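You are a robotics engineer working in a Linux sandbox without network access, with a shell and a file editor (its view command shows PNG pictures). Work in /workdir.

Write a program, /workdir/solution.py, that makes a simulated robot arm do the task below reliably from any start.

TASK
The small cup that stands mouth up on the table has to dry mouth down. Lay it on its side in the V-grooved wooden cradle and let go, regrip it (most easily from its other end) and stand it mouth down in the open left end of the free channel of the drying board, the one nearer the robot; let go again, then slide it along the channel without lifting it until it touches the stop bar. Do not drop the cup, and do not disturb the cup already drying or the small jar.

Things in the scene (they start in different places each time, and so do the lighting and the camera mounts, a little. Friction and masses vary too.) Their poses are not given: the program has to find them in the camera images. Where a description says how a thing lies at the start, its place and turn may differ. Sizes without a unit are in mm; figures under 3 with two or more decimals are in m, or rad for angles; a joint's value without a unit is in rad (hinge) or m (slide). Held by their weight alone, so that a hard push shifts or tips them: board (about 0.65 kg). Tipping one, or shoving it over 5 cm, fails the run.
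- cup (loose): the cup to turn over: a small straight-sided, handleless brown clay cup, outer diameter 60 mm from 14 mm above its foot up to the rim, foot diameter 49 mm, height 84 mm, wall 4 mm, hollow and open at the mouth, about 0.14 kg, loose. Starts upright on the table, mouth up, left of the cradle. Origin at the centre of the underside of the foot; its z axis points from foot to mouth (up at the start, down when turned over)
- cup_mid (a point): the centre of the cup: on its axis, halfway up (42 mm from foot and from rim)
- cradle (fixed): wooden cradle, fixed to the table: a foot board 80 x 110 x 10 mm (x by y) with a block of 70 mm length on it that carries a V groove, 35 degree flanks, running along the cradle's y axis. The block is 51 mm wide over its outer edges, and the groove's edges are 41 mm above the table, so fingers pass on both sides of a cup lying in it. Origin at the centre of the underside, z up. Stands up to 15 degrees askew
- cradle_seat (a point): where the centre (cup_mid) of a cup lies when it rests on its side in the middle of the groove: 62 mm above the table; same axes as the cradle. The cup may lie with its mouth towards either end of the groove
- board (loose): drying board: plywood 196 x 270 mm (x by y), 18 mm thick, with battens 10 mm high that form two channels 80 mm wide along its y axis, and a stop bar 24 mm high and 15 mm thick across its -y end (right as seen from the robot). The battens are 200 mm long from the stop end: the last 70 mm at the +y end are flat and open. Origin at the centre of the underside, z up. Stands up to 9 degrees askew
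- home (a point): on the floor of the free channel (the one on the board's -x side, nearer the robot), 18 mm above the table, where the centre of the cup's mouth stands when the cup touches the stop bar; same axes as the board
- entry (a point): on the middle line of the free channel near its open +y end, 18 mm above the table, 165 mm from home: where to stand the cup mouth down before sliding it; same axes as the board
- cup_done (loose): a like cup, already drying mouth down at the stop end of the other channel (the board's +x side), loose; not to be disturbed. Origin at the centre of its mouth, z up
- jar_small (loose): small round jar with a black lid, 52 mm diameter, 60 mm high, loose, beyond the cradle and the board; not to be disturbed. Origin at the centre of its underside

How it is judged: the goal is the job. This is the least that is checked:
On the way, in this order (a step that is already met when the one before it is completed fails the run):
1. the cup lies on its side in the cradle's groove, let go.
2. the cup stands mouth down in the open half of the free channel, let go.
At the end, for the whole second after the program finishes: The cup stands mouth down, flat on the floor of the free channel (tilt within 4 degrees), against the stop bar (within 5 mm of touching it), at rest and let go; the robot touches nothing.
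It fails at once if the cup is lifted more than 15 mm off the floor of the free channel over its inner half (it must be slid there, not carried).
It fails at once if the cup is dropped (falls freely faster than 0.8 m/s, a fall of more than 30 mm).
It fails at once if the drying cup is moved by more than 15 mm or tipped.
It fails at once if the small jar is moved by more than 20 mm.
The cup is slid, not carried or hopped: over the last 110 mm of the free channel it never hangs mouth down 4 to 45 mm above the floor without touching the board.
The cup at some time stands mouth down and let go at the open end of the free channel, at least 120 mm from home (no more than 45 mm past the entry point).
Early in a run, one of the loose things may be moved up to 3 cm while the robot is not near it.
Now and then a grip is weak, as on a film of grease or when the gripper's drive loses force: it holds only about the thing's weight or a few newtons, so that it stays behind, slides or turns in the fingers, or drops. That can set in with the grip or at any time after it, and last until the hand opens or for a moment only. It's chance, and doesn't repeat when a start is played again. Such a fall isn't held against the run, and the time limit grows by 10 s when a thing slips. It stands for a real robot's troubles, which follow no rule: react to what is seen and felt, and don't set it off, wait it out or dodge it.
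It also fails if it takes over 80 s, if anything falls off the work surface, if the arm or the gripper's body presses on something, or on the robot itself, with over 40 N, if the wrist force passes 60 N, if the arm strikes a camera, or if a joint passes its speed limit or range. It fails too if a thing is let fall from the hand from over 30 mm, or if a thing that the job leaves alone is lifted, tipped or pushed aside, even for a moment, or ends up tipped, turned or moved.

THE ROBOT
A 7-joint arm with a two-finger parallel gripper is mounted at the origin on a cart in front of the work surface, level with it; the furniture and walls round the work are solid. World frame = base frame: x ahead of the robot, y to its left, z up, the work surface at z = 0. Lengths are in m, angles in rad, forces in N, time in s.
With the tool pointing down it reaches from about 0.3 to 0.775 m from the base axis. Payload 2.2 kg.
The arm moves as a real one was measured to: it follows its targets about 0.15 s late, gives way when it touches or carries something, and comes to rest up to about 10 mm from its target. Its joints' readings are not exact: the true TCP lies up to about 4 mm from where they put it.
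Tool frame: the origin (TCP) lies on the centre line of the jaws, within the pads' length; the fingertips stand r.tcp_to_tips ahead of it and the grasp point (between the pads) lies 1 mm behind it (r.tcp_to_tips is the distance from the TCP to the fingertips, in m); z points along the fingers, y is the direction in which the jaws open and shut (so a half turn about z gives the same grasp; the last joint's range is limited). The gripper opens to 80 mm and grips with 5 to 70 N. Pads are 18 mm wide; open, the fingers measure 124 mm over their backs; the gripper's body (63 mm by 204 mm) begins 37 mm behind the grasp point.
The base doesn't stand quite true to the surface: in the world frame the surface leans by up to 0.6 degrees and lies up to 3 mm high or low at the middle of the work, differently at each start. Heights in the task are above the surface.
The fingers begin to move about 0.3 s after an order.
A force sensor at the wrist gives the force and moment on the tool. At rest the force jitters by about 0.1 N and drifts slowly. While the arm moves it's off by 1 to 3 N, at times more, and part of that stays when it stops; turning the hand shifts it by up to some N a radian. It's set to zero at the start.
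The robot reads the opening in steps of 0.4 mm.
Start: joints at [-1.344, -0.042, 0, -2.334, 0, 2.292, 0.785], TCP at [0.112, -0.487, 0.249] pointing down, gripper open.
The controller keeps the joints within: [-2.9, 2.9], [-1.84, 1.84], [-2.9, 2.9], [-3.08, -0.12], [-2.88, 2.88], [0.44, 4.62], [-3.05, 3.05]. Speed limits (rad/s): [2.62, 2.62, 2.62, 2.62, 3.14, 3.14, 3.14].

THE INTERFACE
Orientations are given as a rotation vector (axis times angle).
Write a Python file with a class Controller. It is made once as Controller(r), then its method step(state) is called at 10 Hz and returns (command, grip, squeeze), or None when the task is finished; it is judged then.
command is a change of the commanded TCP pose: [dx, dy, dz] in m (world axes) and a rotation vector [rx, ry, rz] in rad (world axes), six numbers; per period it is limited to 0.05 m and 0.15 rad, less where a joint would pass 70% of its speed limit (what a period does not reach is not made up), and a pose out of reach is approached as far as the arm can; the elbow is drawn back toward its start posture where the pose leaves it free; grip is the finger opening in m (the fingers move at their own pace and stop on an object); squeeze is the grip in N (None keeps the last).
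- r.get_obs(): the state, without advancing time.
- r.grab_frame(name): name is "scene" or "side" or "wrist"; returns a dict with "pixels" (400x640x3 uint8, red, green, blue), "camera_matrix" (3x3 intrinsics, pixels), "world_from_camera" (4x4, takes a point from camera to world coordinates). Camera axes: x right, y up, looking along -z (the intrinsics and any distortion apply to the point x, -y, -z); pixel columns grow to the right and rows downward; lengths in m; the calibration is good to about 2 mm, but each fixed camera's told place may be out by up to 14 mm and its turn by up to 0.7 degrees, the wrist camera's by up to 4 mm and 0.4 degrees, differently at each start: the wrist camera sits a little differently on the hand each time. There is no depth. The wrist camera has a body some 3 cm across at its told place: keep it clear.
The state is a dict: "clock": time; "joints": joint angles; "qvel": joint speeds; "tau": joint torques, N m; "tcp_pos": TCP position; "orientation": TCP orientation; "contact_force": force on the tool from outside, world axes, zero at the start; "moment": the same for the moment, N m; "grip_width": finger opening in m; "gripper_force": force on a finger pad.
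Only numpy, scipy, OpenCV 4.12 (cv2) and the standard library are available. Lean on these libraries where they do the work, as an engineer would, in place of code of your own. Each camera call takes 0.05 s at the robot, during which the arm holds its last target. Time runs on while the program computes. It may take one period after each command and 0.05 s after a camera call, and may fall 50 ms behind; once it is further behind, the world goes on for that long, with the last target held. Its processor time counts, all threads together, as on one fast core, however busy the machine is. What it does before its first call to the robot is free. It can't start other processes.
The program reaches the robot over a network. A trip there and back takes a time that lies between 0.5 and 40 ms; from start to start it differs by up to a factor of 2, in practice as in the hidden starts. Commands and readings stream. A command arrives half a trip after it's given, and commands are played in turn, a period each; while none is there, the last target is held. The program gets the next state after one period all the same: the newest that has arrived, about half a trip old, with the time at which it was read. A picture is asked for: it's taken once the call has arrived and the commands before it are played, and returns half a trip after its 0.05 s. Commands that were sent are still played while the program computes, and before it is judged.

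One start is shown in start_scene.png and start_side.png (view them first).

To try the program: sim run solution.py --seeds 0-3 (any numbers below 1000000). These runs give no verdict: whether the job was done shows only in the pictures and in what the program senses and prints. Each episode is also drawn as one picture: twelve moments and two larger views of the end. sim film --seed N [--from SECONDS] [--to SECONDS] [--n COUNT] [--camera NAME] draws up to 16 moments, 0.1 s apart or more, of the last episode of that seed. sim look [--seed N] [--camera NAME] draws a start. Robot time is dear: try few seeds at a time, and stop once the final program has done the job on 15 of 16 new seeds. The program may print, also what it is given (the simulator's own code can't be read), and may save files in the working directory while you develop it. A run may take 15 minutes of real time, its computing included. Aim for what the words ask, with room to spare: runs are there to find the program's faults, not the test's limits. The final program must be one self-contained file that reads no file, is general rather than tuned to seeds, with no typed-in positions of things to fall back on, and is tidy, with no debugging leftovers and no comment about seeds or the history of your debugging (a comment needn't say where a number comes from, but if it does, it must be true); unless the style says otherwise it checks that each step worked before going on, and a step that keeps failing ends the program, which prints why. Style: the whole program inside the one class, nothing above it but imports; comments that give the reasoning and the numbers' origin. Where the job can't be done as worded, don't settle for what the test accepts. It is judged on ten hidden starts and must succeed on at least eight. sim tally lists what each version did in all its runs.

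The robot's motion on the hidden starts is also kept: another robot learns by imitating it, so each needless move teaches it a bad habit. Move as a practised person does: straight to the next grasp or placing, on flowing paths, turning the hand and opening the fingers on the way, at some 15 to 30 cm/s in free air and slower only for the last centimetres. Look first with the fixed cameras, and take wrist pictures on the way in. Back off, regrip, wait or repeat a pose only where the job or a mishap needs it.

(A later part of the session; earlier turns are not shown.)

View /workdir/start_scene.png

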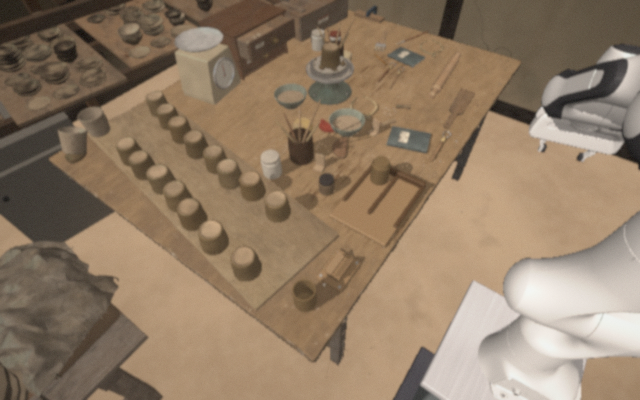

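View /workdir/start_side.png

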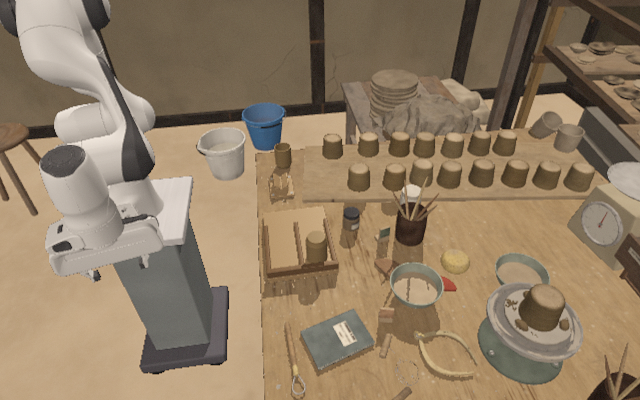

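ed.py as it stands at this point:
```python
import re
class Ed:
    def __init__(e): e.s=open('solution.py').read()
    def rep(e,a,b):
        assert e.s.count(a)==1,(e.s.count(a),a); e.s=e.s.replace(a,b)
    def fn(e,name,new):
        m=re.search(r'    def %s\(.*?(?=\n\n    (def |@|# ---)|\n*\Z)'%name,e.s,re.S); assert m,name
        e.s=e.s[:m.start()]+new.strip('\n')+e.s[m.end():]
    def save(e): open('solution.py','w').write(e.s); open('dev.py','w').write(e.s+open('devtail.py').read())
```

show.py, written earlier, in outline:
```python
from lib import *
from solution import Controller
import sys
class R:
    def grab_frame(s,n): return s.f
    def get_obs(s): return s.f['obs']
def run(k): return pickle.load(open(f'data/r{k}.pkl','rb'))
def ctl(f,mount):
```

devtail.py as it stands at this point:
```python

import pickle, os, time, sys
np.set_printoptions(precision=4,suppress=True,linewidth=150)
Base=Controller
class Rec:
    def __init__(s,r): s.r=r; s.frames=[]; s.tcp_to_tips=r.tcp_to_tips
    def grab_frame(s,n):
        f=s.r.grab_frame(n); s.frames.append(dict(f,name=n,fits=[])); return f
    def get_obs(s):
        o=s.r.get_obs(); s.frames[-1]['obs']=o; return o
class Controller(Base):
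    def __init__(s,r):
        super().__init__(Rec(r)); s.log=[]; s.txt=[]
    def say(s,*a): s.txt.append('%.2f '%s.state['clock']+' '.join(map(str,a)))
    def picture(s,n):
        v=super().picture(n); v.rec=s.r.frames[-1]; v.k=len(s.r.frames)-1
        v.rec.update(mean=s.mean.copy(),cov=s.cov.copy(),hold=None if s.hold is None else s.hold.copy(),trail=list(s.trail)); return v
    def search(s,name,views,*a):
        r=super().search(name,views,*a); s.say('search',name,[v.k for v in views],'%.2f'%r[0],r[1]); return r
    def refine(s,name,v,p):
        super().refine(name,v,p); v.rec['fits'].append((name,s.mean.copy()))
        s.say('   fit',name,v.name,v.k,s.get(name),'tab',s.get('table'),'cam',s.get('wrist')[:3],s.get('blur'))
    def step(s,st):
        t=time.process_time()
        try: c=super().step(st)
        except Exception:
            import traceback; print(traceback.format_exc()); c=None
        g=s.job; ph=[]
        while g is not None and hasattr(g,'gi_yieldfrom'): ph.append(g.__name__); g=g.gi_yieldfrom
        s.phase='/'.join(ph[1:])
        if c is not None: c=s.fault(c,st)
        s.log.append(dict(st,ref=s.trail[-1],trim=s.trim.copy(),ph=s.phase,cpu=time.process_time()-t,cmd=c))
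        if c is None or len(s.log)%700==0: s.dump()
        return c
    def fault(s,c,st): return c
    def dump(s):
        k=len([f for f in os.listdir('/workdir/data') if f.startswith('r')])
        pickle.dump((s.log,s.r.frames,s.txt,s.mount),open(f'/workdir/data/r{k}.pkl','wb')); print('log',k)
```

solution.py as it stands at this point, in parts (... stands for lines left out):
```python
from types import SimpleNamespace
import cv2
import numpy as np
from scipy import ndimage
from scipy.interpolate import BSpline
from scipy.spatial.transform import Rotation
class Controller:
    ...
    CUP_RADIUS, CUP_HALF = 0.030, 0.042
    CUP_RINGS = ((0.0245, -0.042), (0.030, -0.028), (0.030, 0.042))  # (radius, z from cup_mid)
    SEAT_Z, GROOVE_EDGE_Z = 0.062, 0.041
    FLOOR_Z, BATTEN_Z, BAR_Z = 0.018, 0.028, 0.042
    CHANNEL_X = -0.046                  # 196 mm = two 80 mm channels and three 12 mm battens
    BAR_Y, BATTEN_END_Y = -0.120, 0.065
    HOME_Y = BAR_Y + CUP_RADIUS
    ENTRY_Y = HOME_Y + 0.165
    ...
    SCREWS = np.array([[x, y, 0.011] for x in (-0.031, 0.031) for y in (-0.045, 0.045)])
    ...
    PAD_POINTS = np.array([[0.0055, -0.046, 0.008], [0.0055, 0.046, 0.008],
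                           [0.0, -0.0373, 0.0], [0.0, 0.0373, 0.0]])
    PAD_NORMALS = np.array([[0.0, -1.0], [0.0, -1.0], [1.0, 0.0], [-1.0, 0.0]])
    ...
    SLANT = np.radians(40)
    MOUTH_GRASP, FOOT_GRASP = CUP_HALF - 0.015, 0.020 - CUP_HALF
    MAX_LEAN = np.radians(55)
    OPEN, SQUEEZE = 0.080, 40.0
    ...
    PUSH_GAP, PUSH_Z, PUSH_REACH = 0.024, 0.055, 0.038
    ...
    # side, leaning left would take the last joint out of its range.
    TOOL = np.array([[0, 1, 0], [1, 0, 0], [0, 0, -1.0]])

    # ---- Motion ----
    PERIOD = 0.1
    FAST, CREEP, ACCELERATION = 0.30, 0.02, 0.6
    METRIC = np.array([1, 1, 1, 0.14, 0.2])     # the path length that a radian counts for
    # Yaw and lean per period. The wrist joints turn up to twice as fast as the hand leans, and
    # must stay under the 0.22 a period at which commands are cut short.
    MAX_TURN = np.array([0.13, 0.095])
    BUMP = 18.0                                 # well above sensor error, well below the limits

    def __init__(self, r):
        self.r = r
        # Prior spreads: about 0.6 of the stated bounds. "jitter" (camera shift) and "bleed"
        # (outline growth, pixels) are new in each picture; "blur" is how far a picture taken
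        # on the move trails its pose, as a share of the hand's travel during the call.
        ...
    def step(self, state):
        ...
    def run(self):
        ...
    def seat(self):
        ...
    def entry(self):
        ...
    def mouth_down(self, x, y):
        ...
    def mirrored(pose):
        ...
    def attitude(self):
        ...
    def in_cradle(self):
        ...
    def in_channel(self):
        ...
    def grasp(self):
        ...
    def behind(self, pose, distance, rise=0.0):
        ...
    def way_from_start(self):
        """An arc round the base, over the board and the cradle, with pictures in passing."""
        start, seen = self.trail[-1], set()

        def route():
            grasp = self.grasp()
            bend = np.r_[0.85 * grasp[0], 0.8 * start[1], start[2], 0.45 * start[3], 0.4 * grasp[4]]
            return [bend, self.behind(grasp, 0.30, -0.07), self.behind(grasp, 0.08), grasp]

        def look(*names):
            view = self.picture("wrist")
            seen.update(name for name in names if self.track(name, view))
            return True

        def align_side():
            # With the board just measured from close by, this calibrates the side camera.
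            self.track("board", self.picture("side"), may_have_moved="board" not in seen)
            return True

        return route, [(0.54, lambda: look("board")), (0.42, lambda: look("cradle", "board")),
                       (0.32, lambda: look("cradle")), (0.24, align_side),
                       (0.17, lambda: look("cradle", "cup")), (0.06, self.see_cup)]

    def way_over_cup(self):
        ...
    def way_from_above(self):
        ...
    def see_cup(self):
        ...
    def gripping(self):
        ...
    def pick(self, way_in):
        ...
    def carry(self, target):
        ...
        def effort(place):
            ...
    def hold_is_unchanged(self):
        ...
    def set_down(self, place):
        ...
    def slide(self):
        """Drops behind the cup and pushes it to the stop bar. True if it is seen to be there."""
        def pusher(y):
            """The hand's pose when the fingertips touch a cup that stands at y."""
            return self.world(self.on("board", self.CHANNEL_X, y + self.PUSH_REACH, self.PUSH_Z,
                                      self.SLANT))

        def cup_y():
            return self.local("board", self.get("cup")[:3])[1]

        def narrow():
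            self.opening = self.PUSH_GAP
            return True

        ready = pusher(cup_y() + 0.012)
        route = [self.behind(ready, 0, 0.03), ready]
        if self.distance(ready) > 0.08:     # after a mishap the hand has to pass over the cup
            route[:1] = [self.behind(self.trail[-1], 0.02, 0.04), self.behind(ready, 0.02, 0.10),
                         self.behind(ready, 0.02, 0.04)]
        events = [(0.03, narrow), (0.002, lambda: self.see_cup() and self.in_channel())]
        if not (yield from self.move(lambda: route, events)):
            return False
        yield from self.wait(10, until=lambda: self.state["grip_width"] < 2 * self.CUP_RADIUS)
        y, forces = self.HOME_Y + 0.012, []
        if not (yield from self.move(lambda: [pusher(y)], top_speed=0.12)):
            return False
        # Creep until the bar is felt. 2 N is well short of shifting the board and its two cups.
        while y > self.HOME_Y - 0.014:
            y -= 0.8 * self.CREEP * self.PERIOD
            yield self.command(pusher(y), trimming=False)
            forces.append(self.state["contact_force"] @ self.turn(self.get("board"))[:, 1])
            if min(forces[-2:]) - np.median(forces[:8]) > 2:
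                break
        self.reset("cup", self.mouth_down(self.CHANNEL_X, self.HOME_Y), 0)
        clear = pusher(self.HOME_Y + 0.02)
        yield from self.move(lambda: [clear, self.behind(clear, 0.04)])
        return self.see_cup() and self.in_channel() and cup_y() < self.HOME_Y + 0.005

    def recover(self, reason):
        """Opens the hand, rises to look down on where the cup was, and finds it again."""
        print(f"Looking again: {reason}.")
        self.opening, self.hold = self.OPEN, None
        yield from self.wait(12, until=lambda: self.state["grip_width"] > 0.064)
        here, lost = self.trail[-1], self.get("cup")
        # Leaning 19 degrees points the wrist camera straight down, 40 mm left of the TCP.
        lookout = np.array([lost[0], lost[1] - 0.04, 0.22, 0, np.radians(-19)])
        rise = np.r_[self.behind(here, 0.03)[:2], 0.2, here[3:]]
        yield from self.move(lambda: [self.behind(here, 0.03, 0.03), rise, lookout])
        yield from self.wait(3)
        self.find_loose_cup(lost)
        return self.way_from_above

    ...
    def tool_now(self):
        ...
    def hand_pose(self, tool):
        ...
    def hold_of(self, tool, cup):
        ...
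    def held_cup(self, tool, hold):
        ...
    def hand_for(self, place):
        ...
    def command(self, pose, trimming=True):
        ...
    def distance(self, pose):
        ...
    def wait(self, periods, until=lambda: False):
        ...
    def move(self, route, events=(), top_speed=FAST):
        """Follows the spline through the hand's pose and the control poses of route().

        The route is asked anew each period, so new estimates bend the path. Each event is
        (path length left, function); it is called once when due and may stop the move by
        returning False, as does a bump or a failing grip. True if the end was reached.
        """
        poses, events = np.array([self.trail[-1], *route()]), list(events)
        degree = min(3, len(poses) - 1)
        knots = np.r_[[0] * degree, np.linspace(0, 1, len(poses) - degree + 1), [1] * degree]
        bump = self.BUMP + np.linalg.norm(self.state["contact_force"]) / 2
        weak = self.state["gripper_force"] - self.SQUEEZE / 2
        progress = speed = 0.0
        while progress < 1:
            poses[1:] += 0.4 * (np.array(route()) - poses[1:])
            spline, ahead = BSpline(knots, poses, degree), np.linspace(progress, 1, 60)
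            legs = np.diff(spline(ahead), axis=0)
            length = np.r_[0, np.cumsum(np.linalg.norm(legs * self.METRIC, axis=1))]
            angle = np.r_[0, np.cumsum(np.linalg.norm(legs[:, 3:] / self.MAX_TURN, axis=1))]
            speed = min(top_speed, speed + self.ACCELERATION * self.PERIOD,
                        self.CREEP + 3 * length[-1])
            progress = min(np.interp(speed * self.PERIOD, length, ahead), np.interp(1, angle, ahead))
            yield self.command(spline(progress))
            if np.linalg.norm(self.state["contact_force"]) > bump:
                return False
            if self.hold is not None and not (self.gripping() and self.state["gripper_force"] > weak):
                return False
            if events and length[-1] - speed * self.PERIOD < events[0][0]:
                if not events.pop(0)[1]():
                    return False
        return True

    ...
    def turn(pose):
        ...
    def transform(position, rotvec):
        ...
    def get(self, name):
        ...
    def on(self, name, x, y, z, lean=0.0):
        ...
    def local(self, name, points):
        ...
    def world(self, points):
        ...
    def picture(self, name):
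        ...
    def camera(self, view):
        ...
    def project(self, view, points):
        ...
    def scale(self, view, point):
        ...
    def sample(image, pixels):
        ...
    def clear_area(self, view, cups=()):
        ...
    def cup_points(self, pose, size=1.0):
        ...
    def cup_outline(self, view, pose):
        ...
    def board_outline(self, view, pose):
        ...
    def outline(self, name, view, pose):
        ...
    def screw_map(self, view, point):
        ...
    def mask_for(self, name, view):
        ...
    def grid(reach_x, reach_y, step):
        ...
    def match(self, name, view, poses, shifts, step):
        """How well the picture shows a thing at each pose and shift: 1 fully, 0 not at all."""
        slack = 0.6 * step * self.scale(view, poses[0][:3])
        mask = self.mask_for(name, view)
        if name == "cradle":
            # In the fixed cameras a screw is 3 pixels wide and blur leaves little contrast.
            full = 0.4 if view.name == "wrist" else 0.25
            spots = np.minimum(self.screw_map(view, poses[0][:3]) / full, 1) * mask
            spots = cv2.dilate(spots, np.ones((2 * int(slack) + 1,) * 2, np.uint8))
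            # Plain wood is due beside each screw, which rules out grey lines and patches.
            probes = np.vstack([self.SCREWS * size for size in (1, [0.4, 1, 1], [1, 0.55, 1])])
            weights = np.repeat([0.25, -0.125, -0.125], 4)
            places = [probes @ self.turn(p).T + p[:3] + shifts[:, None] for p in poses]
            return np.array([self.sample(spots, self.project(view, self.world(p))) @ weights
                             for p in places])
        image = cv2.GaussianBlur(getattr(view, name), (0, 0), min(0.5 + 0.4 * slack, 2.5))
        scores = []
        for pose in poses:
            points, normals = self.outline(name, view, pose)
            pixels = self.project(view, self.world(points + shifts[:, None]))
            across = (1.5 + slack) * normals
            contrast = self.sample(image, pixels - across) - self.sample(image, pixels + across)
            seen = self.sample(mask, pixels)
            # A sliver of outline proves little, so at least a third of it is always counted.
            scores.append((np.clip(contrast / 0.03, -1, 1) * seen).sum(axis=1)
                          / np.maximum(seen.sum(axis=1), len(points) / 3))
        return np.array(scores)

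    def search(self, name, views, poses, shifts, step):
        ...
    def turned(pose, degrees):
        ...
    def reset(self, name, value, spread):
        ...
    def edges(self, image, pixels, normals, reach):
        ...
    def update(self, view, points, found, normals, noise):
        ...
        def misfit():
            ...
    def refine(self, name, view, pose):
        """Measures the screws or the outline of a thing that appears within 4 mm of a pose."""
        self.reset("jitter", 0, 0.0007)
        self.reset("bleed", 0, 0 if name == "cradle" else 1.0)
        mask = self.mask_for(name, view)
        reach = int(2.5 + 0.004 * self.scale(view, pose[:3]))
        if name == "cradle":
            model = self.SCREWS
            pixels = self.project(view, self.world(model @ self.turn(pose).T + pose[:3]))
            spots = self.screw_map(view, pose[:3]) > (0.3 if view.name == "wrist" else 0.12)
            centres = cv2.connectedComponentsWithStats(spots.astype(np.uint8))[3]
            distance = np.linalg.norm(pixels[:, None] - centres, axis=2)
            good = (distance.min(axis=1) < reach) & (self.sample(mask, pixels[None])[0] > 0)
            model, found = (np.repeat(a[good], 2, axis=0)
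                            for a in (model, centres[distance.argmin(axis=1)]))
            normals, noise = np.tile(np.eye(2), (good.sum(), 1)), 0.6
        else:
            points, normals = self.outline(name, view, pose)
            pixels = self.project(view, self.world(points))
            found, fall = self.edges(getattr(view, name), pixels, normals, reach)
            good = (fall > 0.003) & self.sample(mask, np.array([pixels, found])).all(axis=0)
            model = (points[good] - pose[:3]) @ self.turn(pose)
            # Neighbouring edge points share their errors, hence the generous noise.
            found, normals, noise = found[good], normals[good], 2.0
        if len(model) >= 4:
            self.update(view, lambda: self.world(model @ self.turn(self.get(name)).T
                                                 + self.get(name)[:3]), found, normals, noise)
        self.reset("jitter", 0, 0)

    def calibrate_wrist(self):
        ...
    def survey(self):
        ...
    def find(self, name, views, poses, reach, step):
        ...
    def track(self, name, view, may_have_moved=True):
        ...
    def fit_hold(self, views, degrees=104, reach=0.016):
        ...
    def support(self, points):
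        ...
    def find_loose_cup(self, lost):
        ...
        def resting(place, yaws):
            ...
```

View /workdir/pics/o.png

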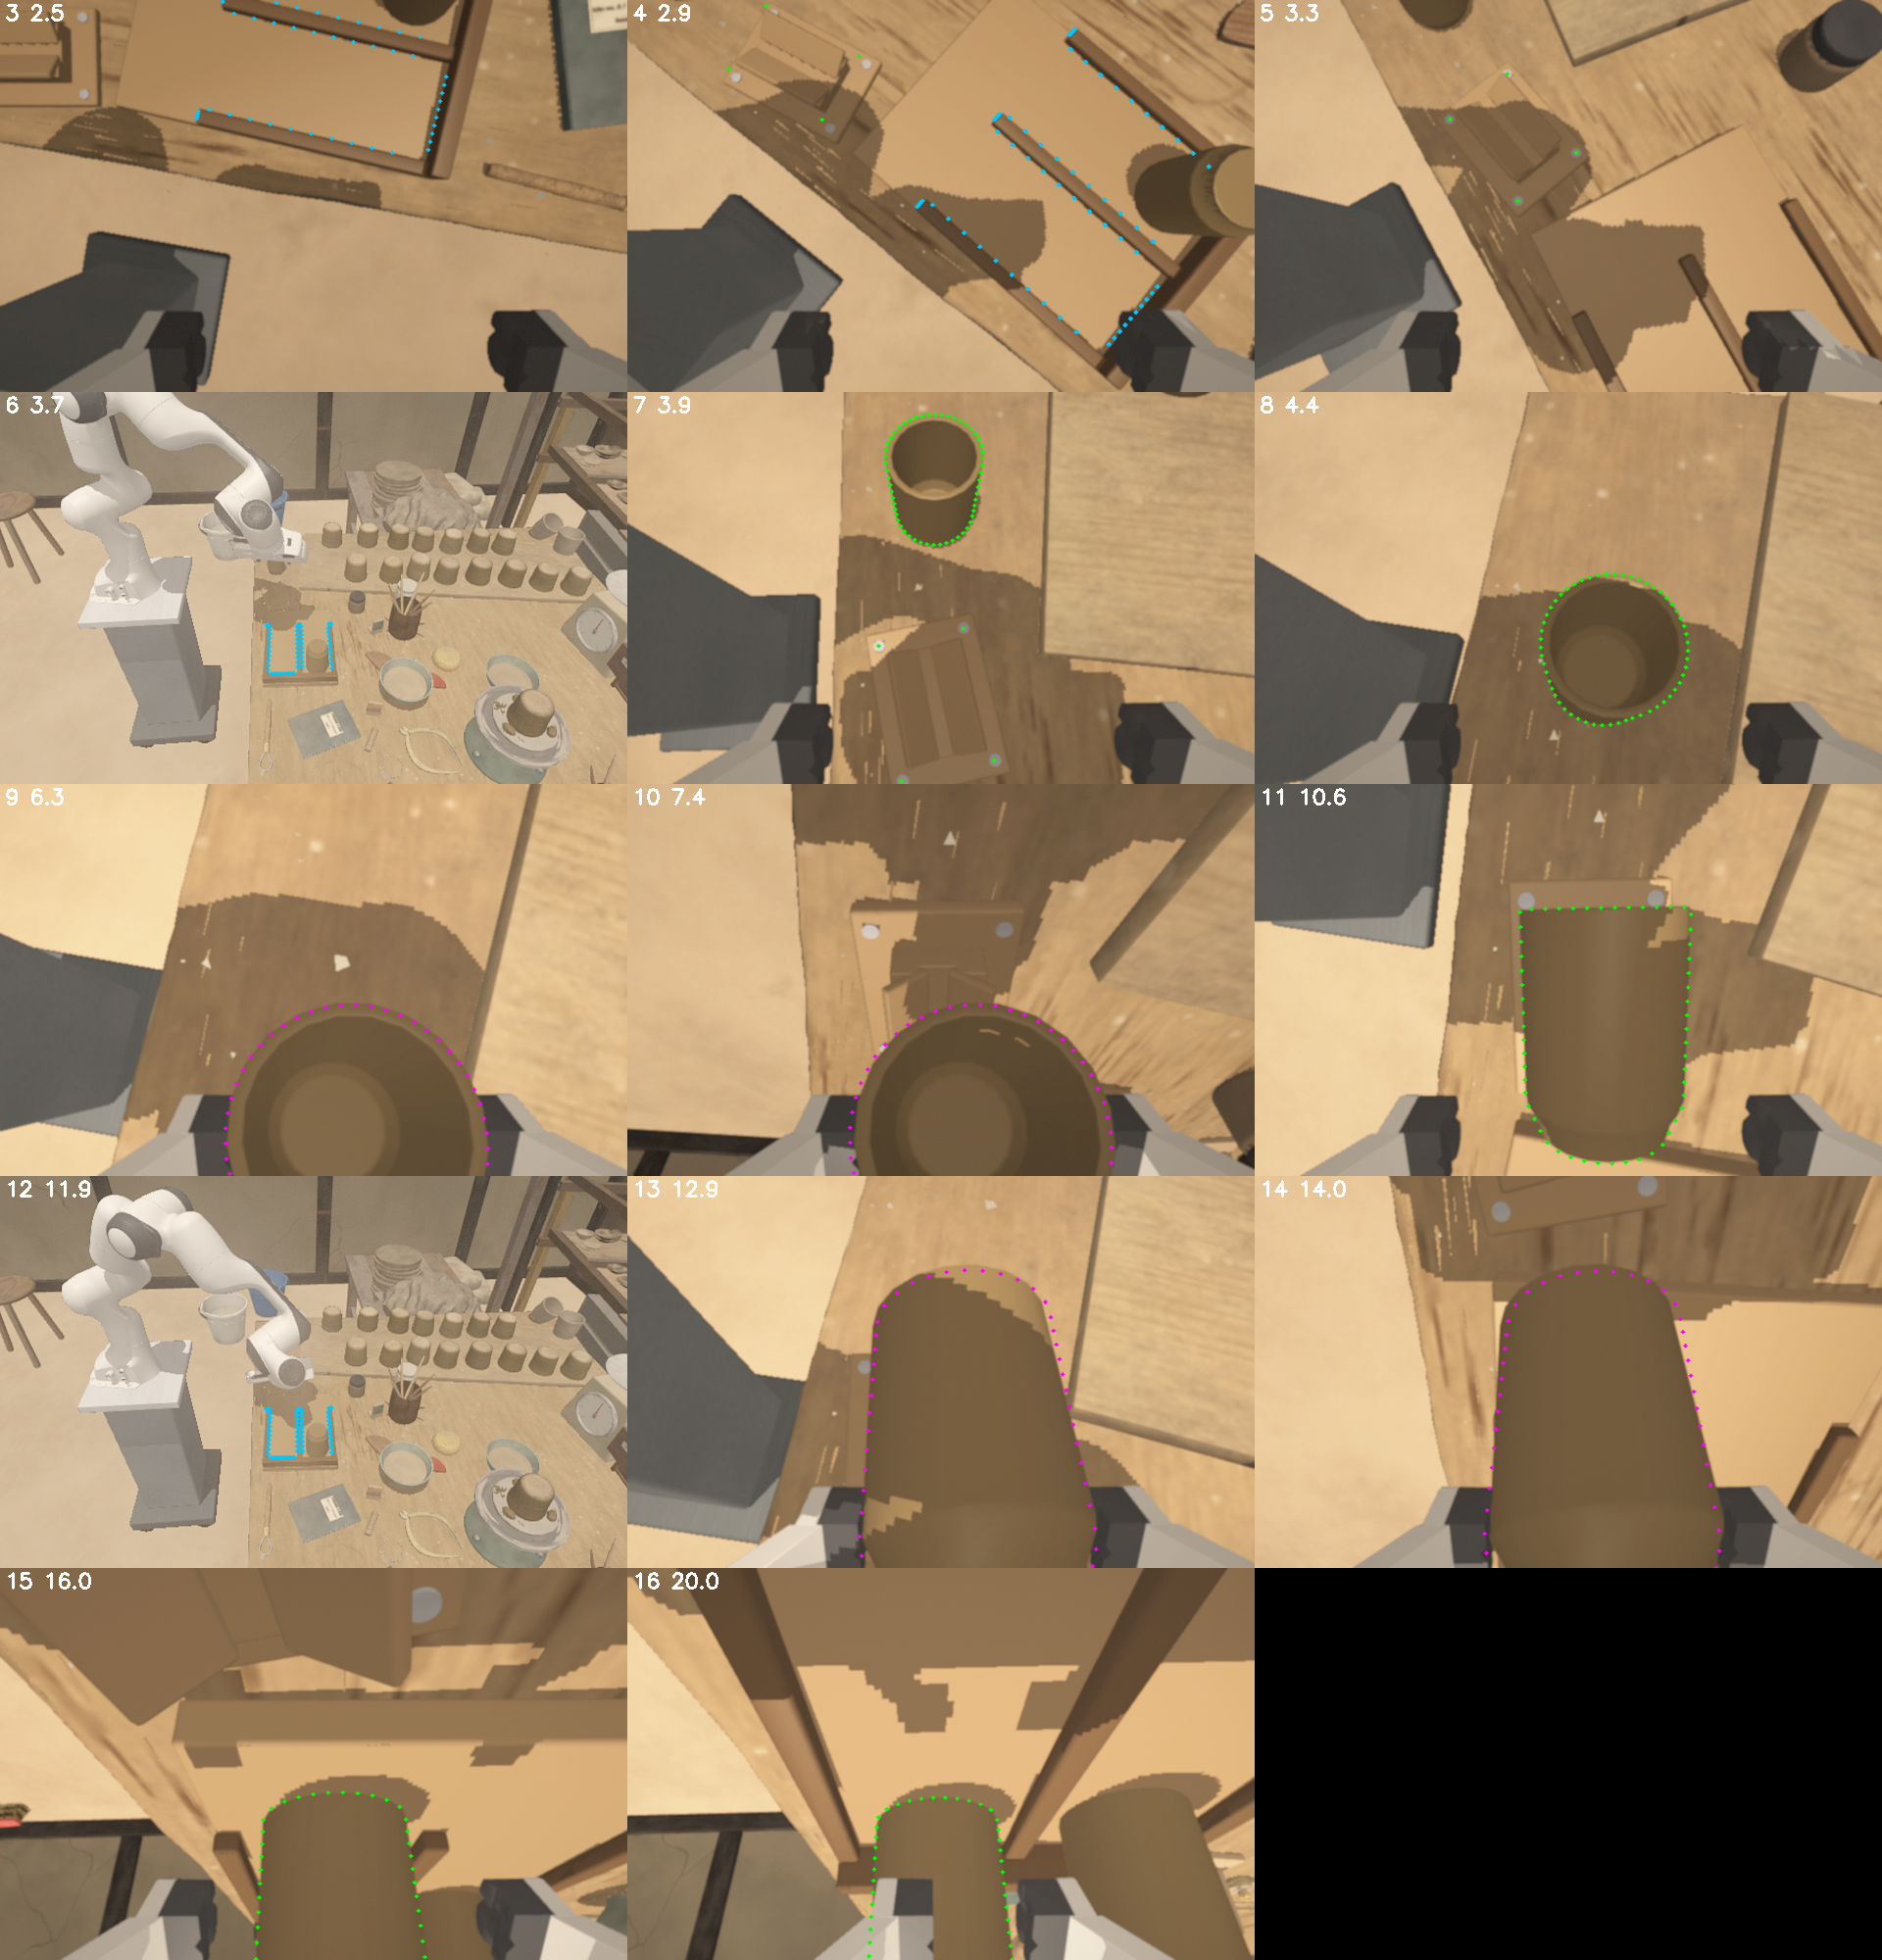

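```bash
cd /workdir; cat > edit3.py <<'E'
from ed import *
e=Ed()
e.rep('''    # Yaw and lean per period. The wrist joints turn up to twice as fast as the hand leans, and
    # must stay under the 0.22 a period at which commands are cut short.
    MAX_TURN = np.array([0.13, 0.095])
''','''    MAX_TURN = 0.12                             # per period; the interface allows 0.15
''')
e.rep('''            angle = np.r_[0, np.cumsum(np.linalg.norm(legs[:, 3:] / self.MAX_TURN, axis=1))]
''','''            # Joints 5 and 7 turn up to 1 / sin(joint 6) times as fast as the hand leans, and
            # must stay under the 0.22 a period at which commands are cut short.
            lean = np.clip(0.175 * abs(np.sin(self.state["joints"][5])), 0.045, self.MAX_TURN)
            angle = np.r_[0, np.cumsum(np.linalg.norm(legs[:, 3:] / [self.MAX_TURN, lean], axis=1))]
''')
e.rep('''(0.17, lambda: look("cradle", "cup")), (0.06, self.see_cup)]''','''(0.17, lambda: look("cradle", "cup")), (0.07, self.see_cup),
                       (0.025, self.see_cup)]''')
e.rep('''                       (0.32, lambda: look("cradle")), (0.24, align_side),
''','''                       (0.31, lambda: look("cradle")), (0.24, align_side),
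''')
e.rep('''            spots = cv2.dilate(spots, np.ones((2 * int(slack) + 1,) * 2, np.uint8))
''','''            if view.name == "wrist":        # large spots are made to peak at their centres
                spots = cv2.GaussianBlur(spots, (0, 0), 0.7 * slack)
''')
e.rep("good = (distance.min(axis=1) < reach) &","good = (distance.min(axis=1) < 1.3 * reach) &")
e.rep("events = [(0.03, narrow)","events = [(0.045, narrow)")
a=e.s.index("        y, forces = self.HOME_Y + 0.012, []"); b=e.s.index("    def recover")
e.s=e.s[:a]+'''        for _ in range(2):
            y, forces = self.HOME_Y + 0.005, []
            if not (yield from self.move(lambda: [pusher(y)], top_speed=0.15)):
                return False
            # The board gives way at under 3 N, so creep at 1 cm/s, where the force is steady to
            # 0.5 N, and draw back as soon as the bar is felt.
            while y > self.HOME_Y - 0.013:
                y -= 0.001
                yield self.command(pusher(y), trimming=False)
                forces.append(self.state["contact_force"] @ self.turn(self.get("board"))[:, 1])
                if y < self.HOME_Y and forces[-1] - np.median(forces[:7]) > 1.2:
                    break
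            yield self.command(pusher(y + 0.01), trimming=False)
            clear = pusher(self.HOME_Y + 0.025)
            yield from self.move(lambda: [clear, self.behind(clear, 0.04)])
            self.reset("cup", self.mouth_down(self.CHANNEL_X, self.HOME_Y), 0)
            if not (self.see_cup() and self.in_channel()):
                return False
            if cup_y() < self.HOME_Y + 0.005:
                return True
        return False

'''+e.s[b:]
e.save()
E
python3 edit3.py
python3 - <<'E'
s=open('/workdir/devtail.py').read()
s=s.replace("        if c is None or len","        if c is None: s.picture('side'); s.picture('wrist')\n        if c is None or len")
open('/workdir/devtail.py','w').write(s)
E
cat solution.py devtail.py > dev.py
cat > summ.py <<'E'
from show import *
ims=[]
for k in range(int(sys.argv[1]),int(sys.argv[2])+1):
    L,F,T,M=run(k)
    sc=[(t.split()[2][:2]+t.split('] ')[1].split()[0][1:]) for t in T if ' search ' in t]
    S=[f for f in F if f['name']=='side']
    # board shift between the last two side pictures, by image alignment on the far half of the board
    c,v=ctl(S[-1],M);b=c.get('board');P=np.array([[x,y,z] for x in (0,.1) for y in(-.135,.0) for z in (0.02,.04)])@c.turn(b).T+b[:3]
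    m=np.zeros((400,640),'u1');cv2.fillConvexPoly(m,cv2.convexHull(c.project(v,c.world(P)).astype('i4')),1)
    g=lambda f:f['pixels'][...,1].astype('f4')
    try: W=cv2.findTransformECC(g(S[-2]),g(S[-1]),np.eye(2,3,dtype='f4'),0,(3,50,1e-5),m,3)[1][:,2]*[2.8,3.7]
    except Exception: W=np.array([99,99])
    pk=[l for l,n in zip(L,L[1:]) if l['ph']=='pick' and n['ph']!='pick']
    cr=[l for l in L if l['ph']=='slide']
    print(k,'T %.1f'%L[-1]['clock'],'cup',((c.local('board',c.get('cup')[:3])-[-.046,-.09,.06])*1e3).round(1),'shove',W.round(1),'cradle',c.get('cradle')[[0,1,3]].round(3),'board',b[[0,1,3]].round(3),'grasp err',[((l['tcp_pos']-l['ref'][:3])*1e3).round().tolist() for l in pk],'creep',len(cr),'cpu %.2f'%max(l['cpu'] for l in L[1:-1]))
    print('    ',' '.join(sc)); print('     Fy',np.array([l['contact_force'][1] for l in cr]).round(1),'tab',c.get('table'),'cam',c.get('wrist')[:3])
    u=c.project(v,c.world(c.on('board',-.02,-.05,.04))[:3]).astype(int)
    im=np.hstack([cv2.resize(S[-1]['pixels'][u[1]-40:u[1]+40,u[0]-50:u[0]+50],(300,240),interpolation=cv2.INTER_CUBIC),cv2.resize(F[-1]['pixels'][::-1,::-1],(384,240))]);cv2.putText(im,str(k),(5,20),0,.7,(255,255,255),2);ims.append(im)
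ims+=[ims[0]*0]*(-len(ims)%2)
save('pics/e.png',np.vstack([np.hstack(ims[i:i+2]) for i in range(0,len(ims),2)]))
E
sim run dev.py --seeds 1-4 | grep -v drawn; python3 summ.py 2 5
```

View /workdir/pics/e.png

```text
seed 1: ran (21.62 s, 0.66 s of it while the program computed)
  peaks (forces smoothed over 0.04 s; joint_speed as a share of its limit): {'wrist_N': 6.87, 'joint_speed': 0.65}
  printed:
    The cup stands mouth down against the stop bar.
    log 2
seed 2: ran (22.23 s, 0.76 s of it while the program computed)
  peaks (forces smoothed over 0.04 s; joint_speed as a share of its limit): {'wrist_N': 6.74, 'joint_speed': 0.65}
  printed:
    The cup stands mouth down against the stop bar.
    log 5
seed 3: ran (21.8 s, 0.67 s of it while the program computed)
  peaks (forces smoothed over 0.04 s; joint_speed as a share of its limit): {'wrist_N': 6.05, 'joint_speed': 0.63}
  printed:
    The cup stands mouth down against the stop bar.
    log 3
seed 4: ran (21.44 s, 0.72 s of it while the program computed)
  peaks (forces smoothed over 0.04 s; joint_speed as a share of its limit): {'wrist_N': 4.14, 'joint_speed': 0.64}
  printed:
    The cup stands mouth down against the stop bar.
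    log 4
4 run
2 T 20.1 cup [ 1.9 -4.4  0.2] shove [1.  1.9] cradle [ 0.448 -0.028 -0.047] board [ 0.526 -0.319  0.009] grasp err [[1.0, -1.0, 0.0], [1.0, 0.0, 2.0]] creep 13 cpu 0.03
     bo.94 cr.82 bo.93 cr.93 bo.98 cr.91 cu.92 cu.97 cu.99 cu.00 cu.76 cu.78 cu.95 bo.94 cu.98 cu.94 cu.85 cu.93
     Fy [3.8 3.3 3.6 3.7 3.7 3.5 3.3 3.4 4.2 4.7 4.5 4.4 5. ] tab [ 0.0022 -0.0044 -0.002 ] cam [0.0036 0.002  0.0004]
3 T 20.3 cup [ 0.9 -0.1  0.1] shove [0.5 2.6] cradle [ 0.465 -0.004 -0.175] board [ 0.564 -0.29   0.004] grasp err [[1.0, 0.0, 0.0], [2.0, 1.0, 2.0]] creep 12 cpu 0.03
     bo.86 cr.81 bo.87 cr.73 bo.00 cr.47 cu.95 cu.99 cu.95 cu.83 cu.91 cu.96 bo.00 cu.00 cu.96 cu.85 cu.97
     Fy [ 0.3 -0.2  0.1 -0.   0.2 -0.3 -0.  -0.3 -0.1 -0.   1.1  1.4] tab [-0.001   0.0012 -0.0023] cam [ 0.0012  0.0009 -0.0005]
4 T 20.0 cup [2.7 1.  0.4] shove [-0.1  1.8] cradle [ 0.462 -0.001 -0.167] board [ 0.548 -0.26  -0.006] grasp err [[1.0, -0.0, 0.0], [2.0, 0.0, 2.0]] creep 10 cpu 0.03
     bo.96 cr.80 bo.92 cr.85 bo.98 cr.38 cu.95 cu.00 cu.00 cu.00 cu.97 cu.97 bo.99 cu.99 cu.89 cu.88 cu.95
     Fy [2.1 1.4 1.5 1.9 1.9 2.1 2.1 1.7 2.7 3.5] tab [ 0.0047 -0.0033 -0.005 ] cam [ 0.0012 -0.0012  0.0032]
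5 T 20.7 cup [ 0.8 -1.5 -0.2] shove [1.5 2.1] cradle [ 0.472  0.044 -0.236] board [ 0.521 -0.236 -0.105] grasp err [[1.0, 1.0, -0.0], [2.0, 1.0, 1.0]] creep 11 cpu 0.03
     bo.91 cr.36 bo.99 cr.69 bo.25 cr.83 cu.92 cu.89 cu.94 cu.79 cu.81 cu.87 cu.99 bo.27 cu.99 cu.99 cu.87 cu.88
     Fy [1.1 1.3 0.9 0.8 0.6 0.8 0.9 1.4 0.9 1.2 2.1] tab [ 0.001   0.0038 -0.0014] cam [0.0011 0.0035 0.001 ]
```

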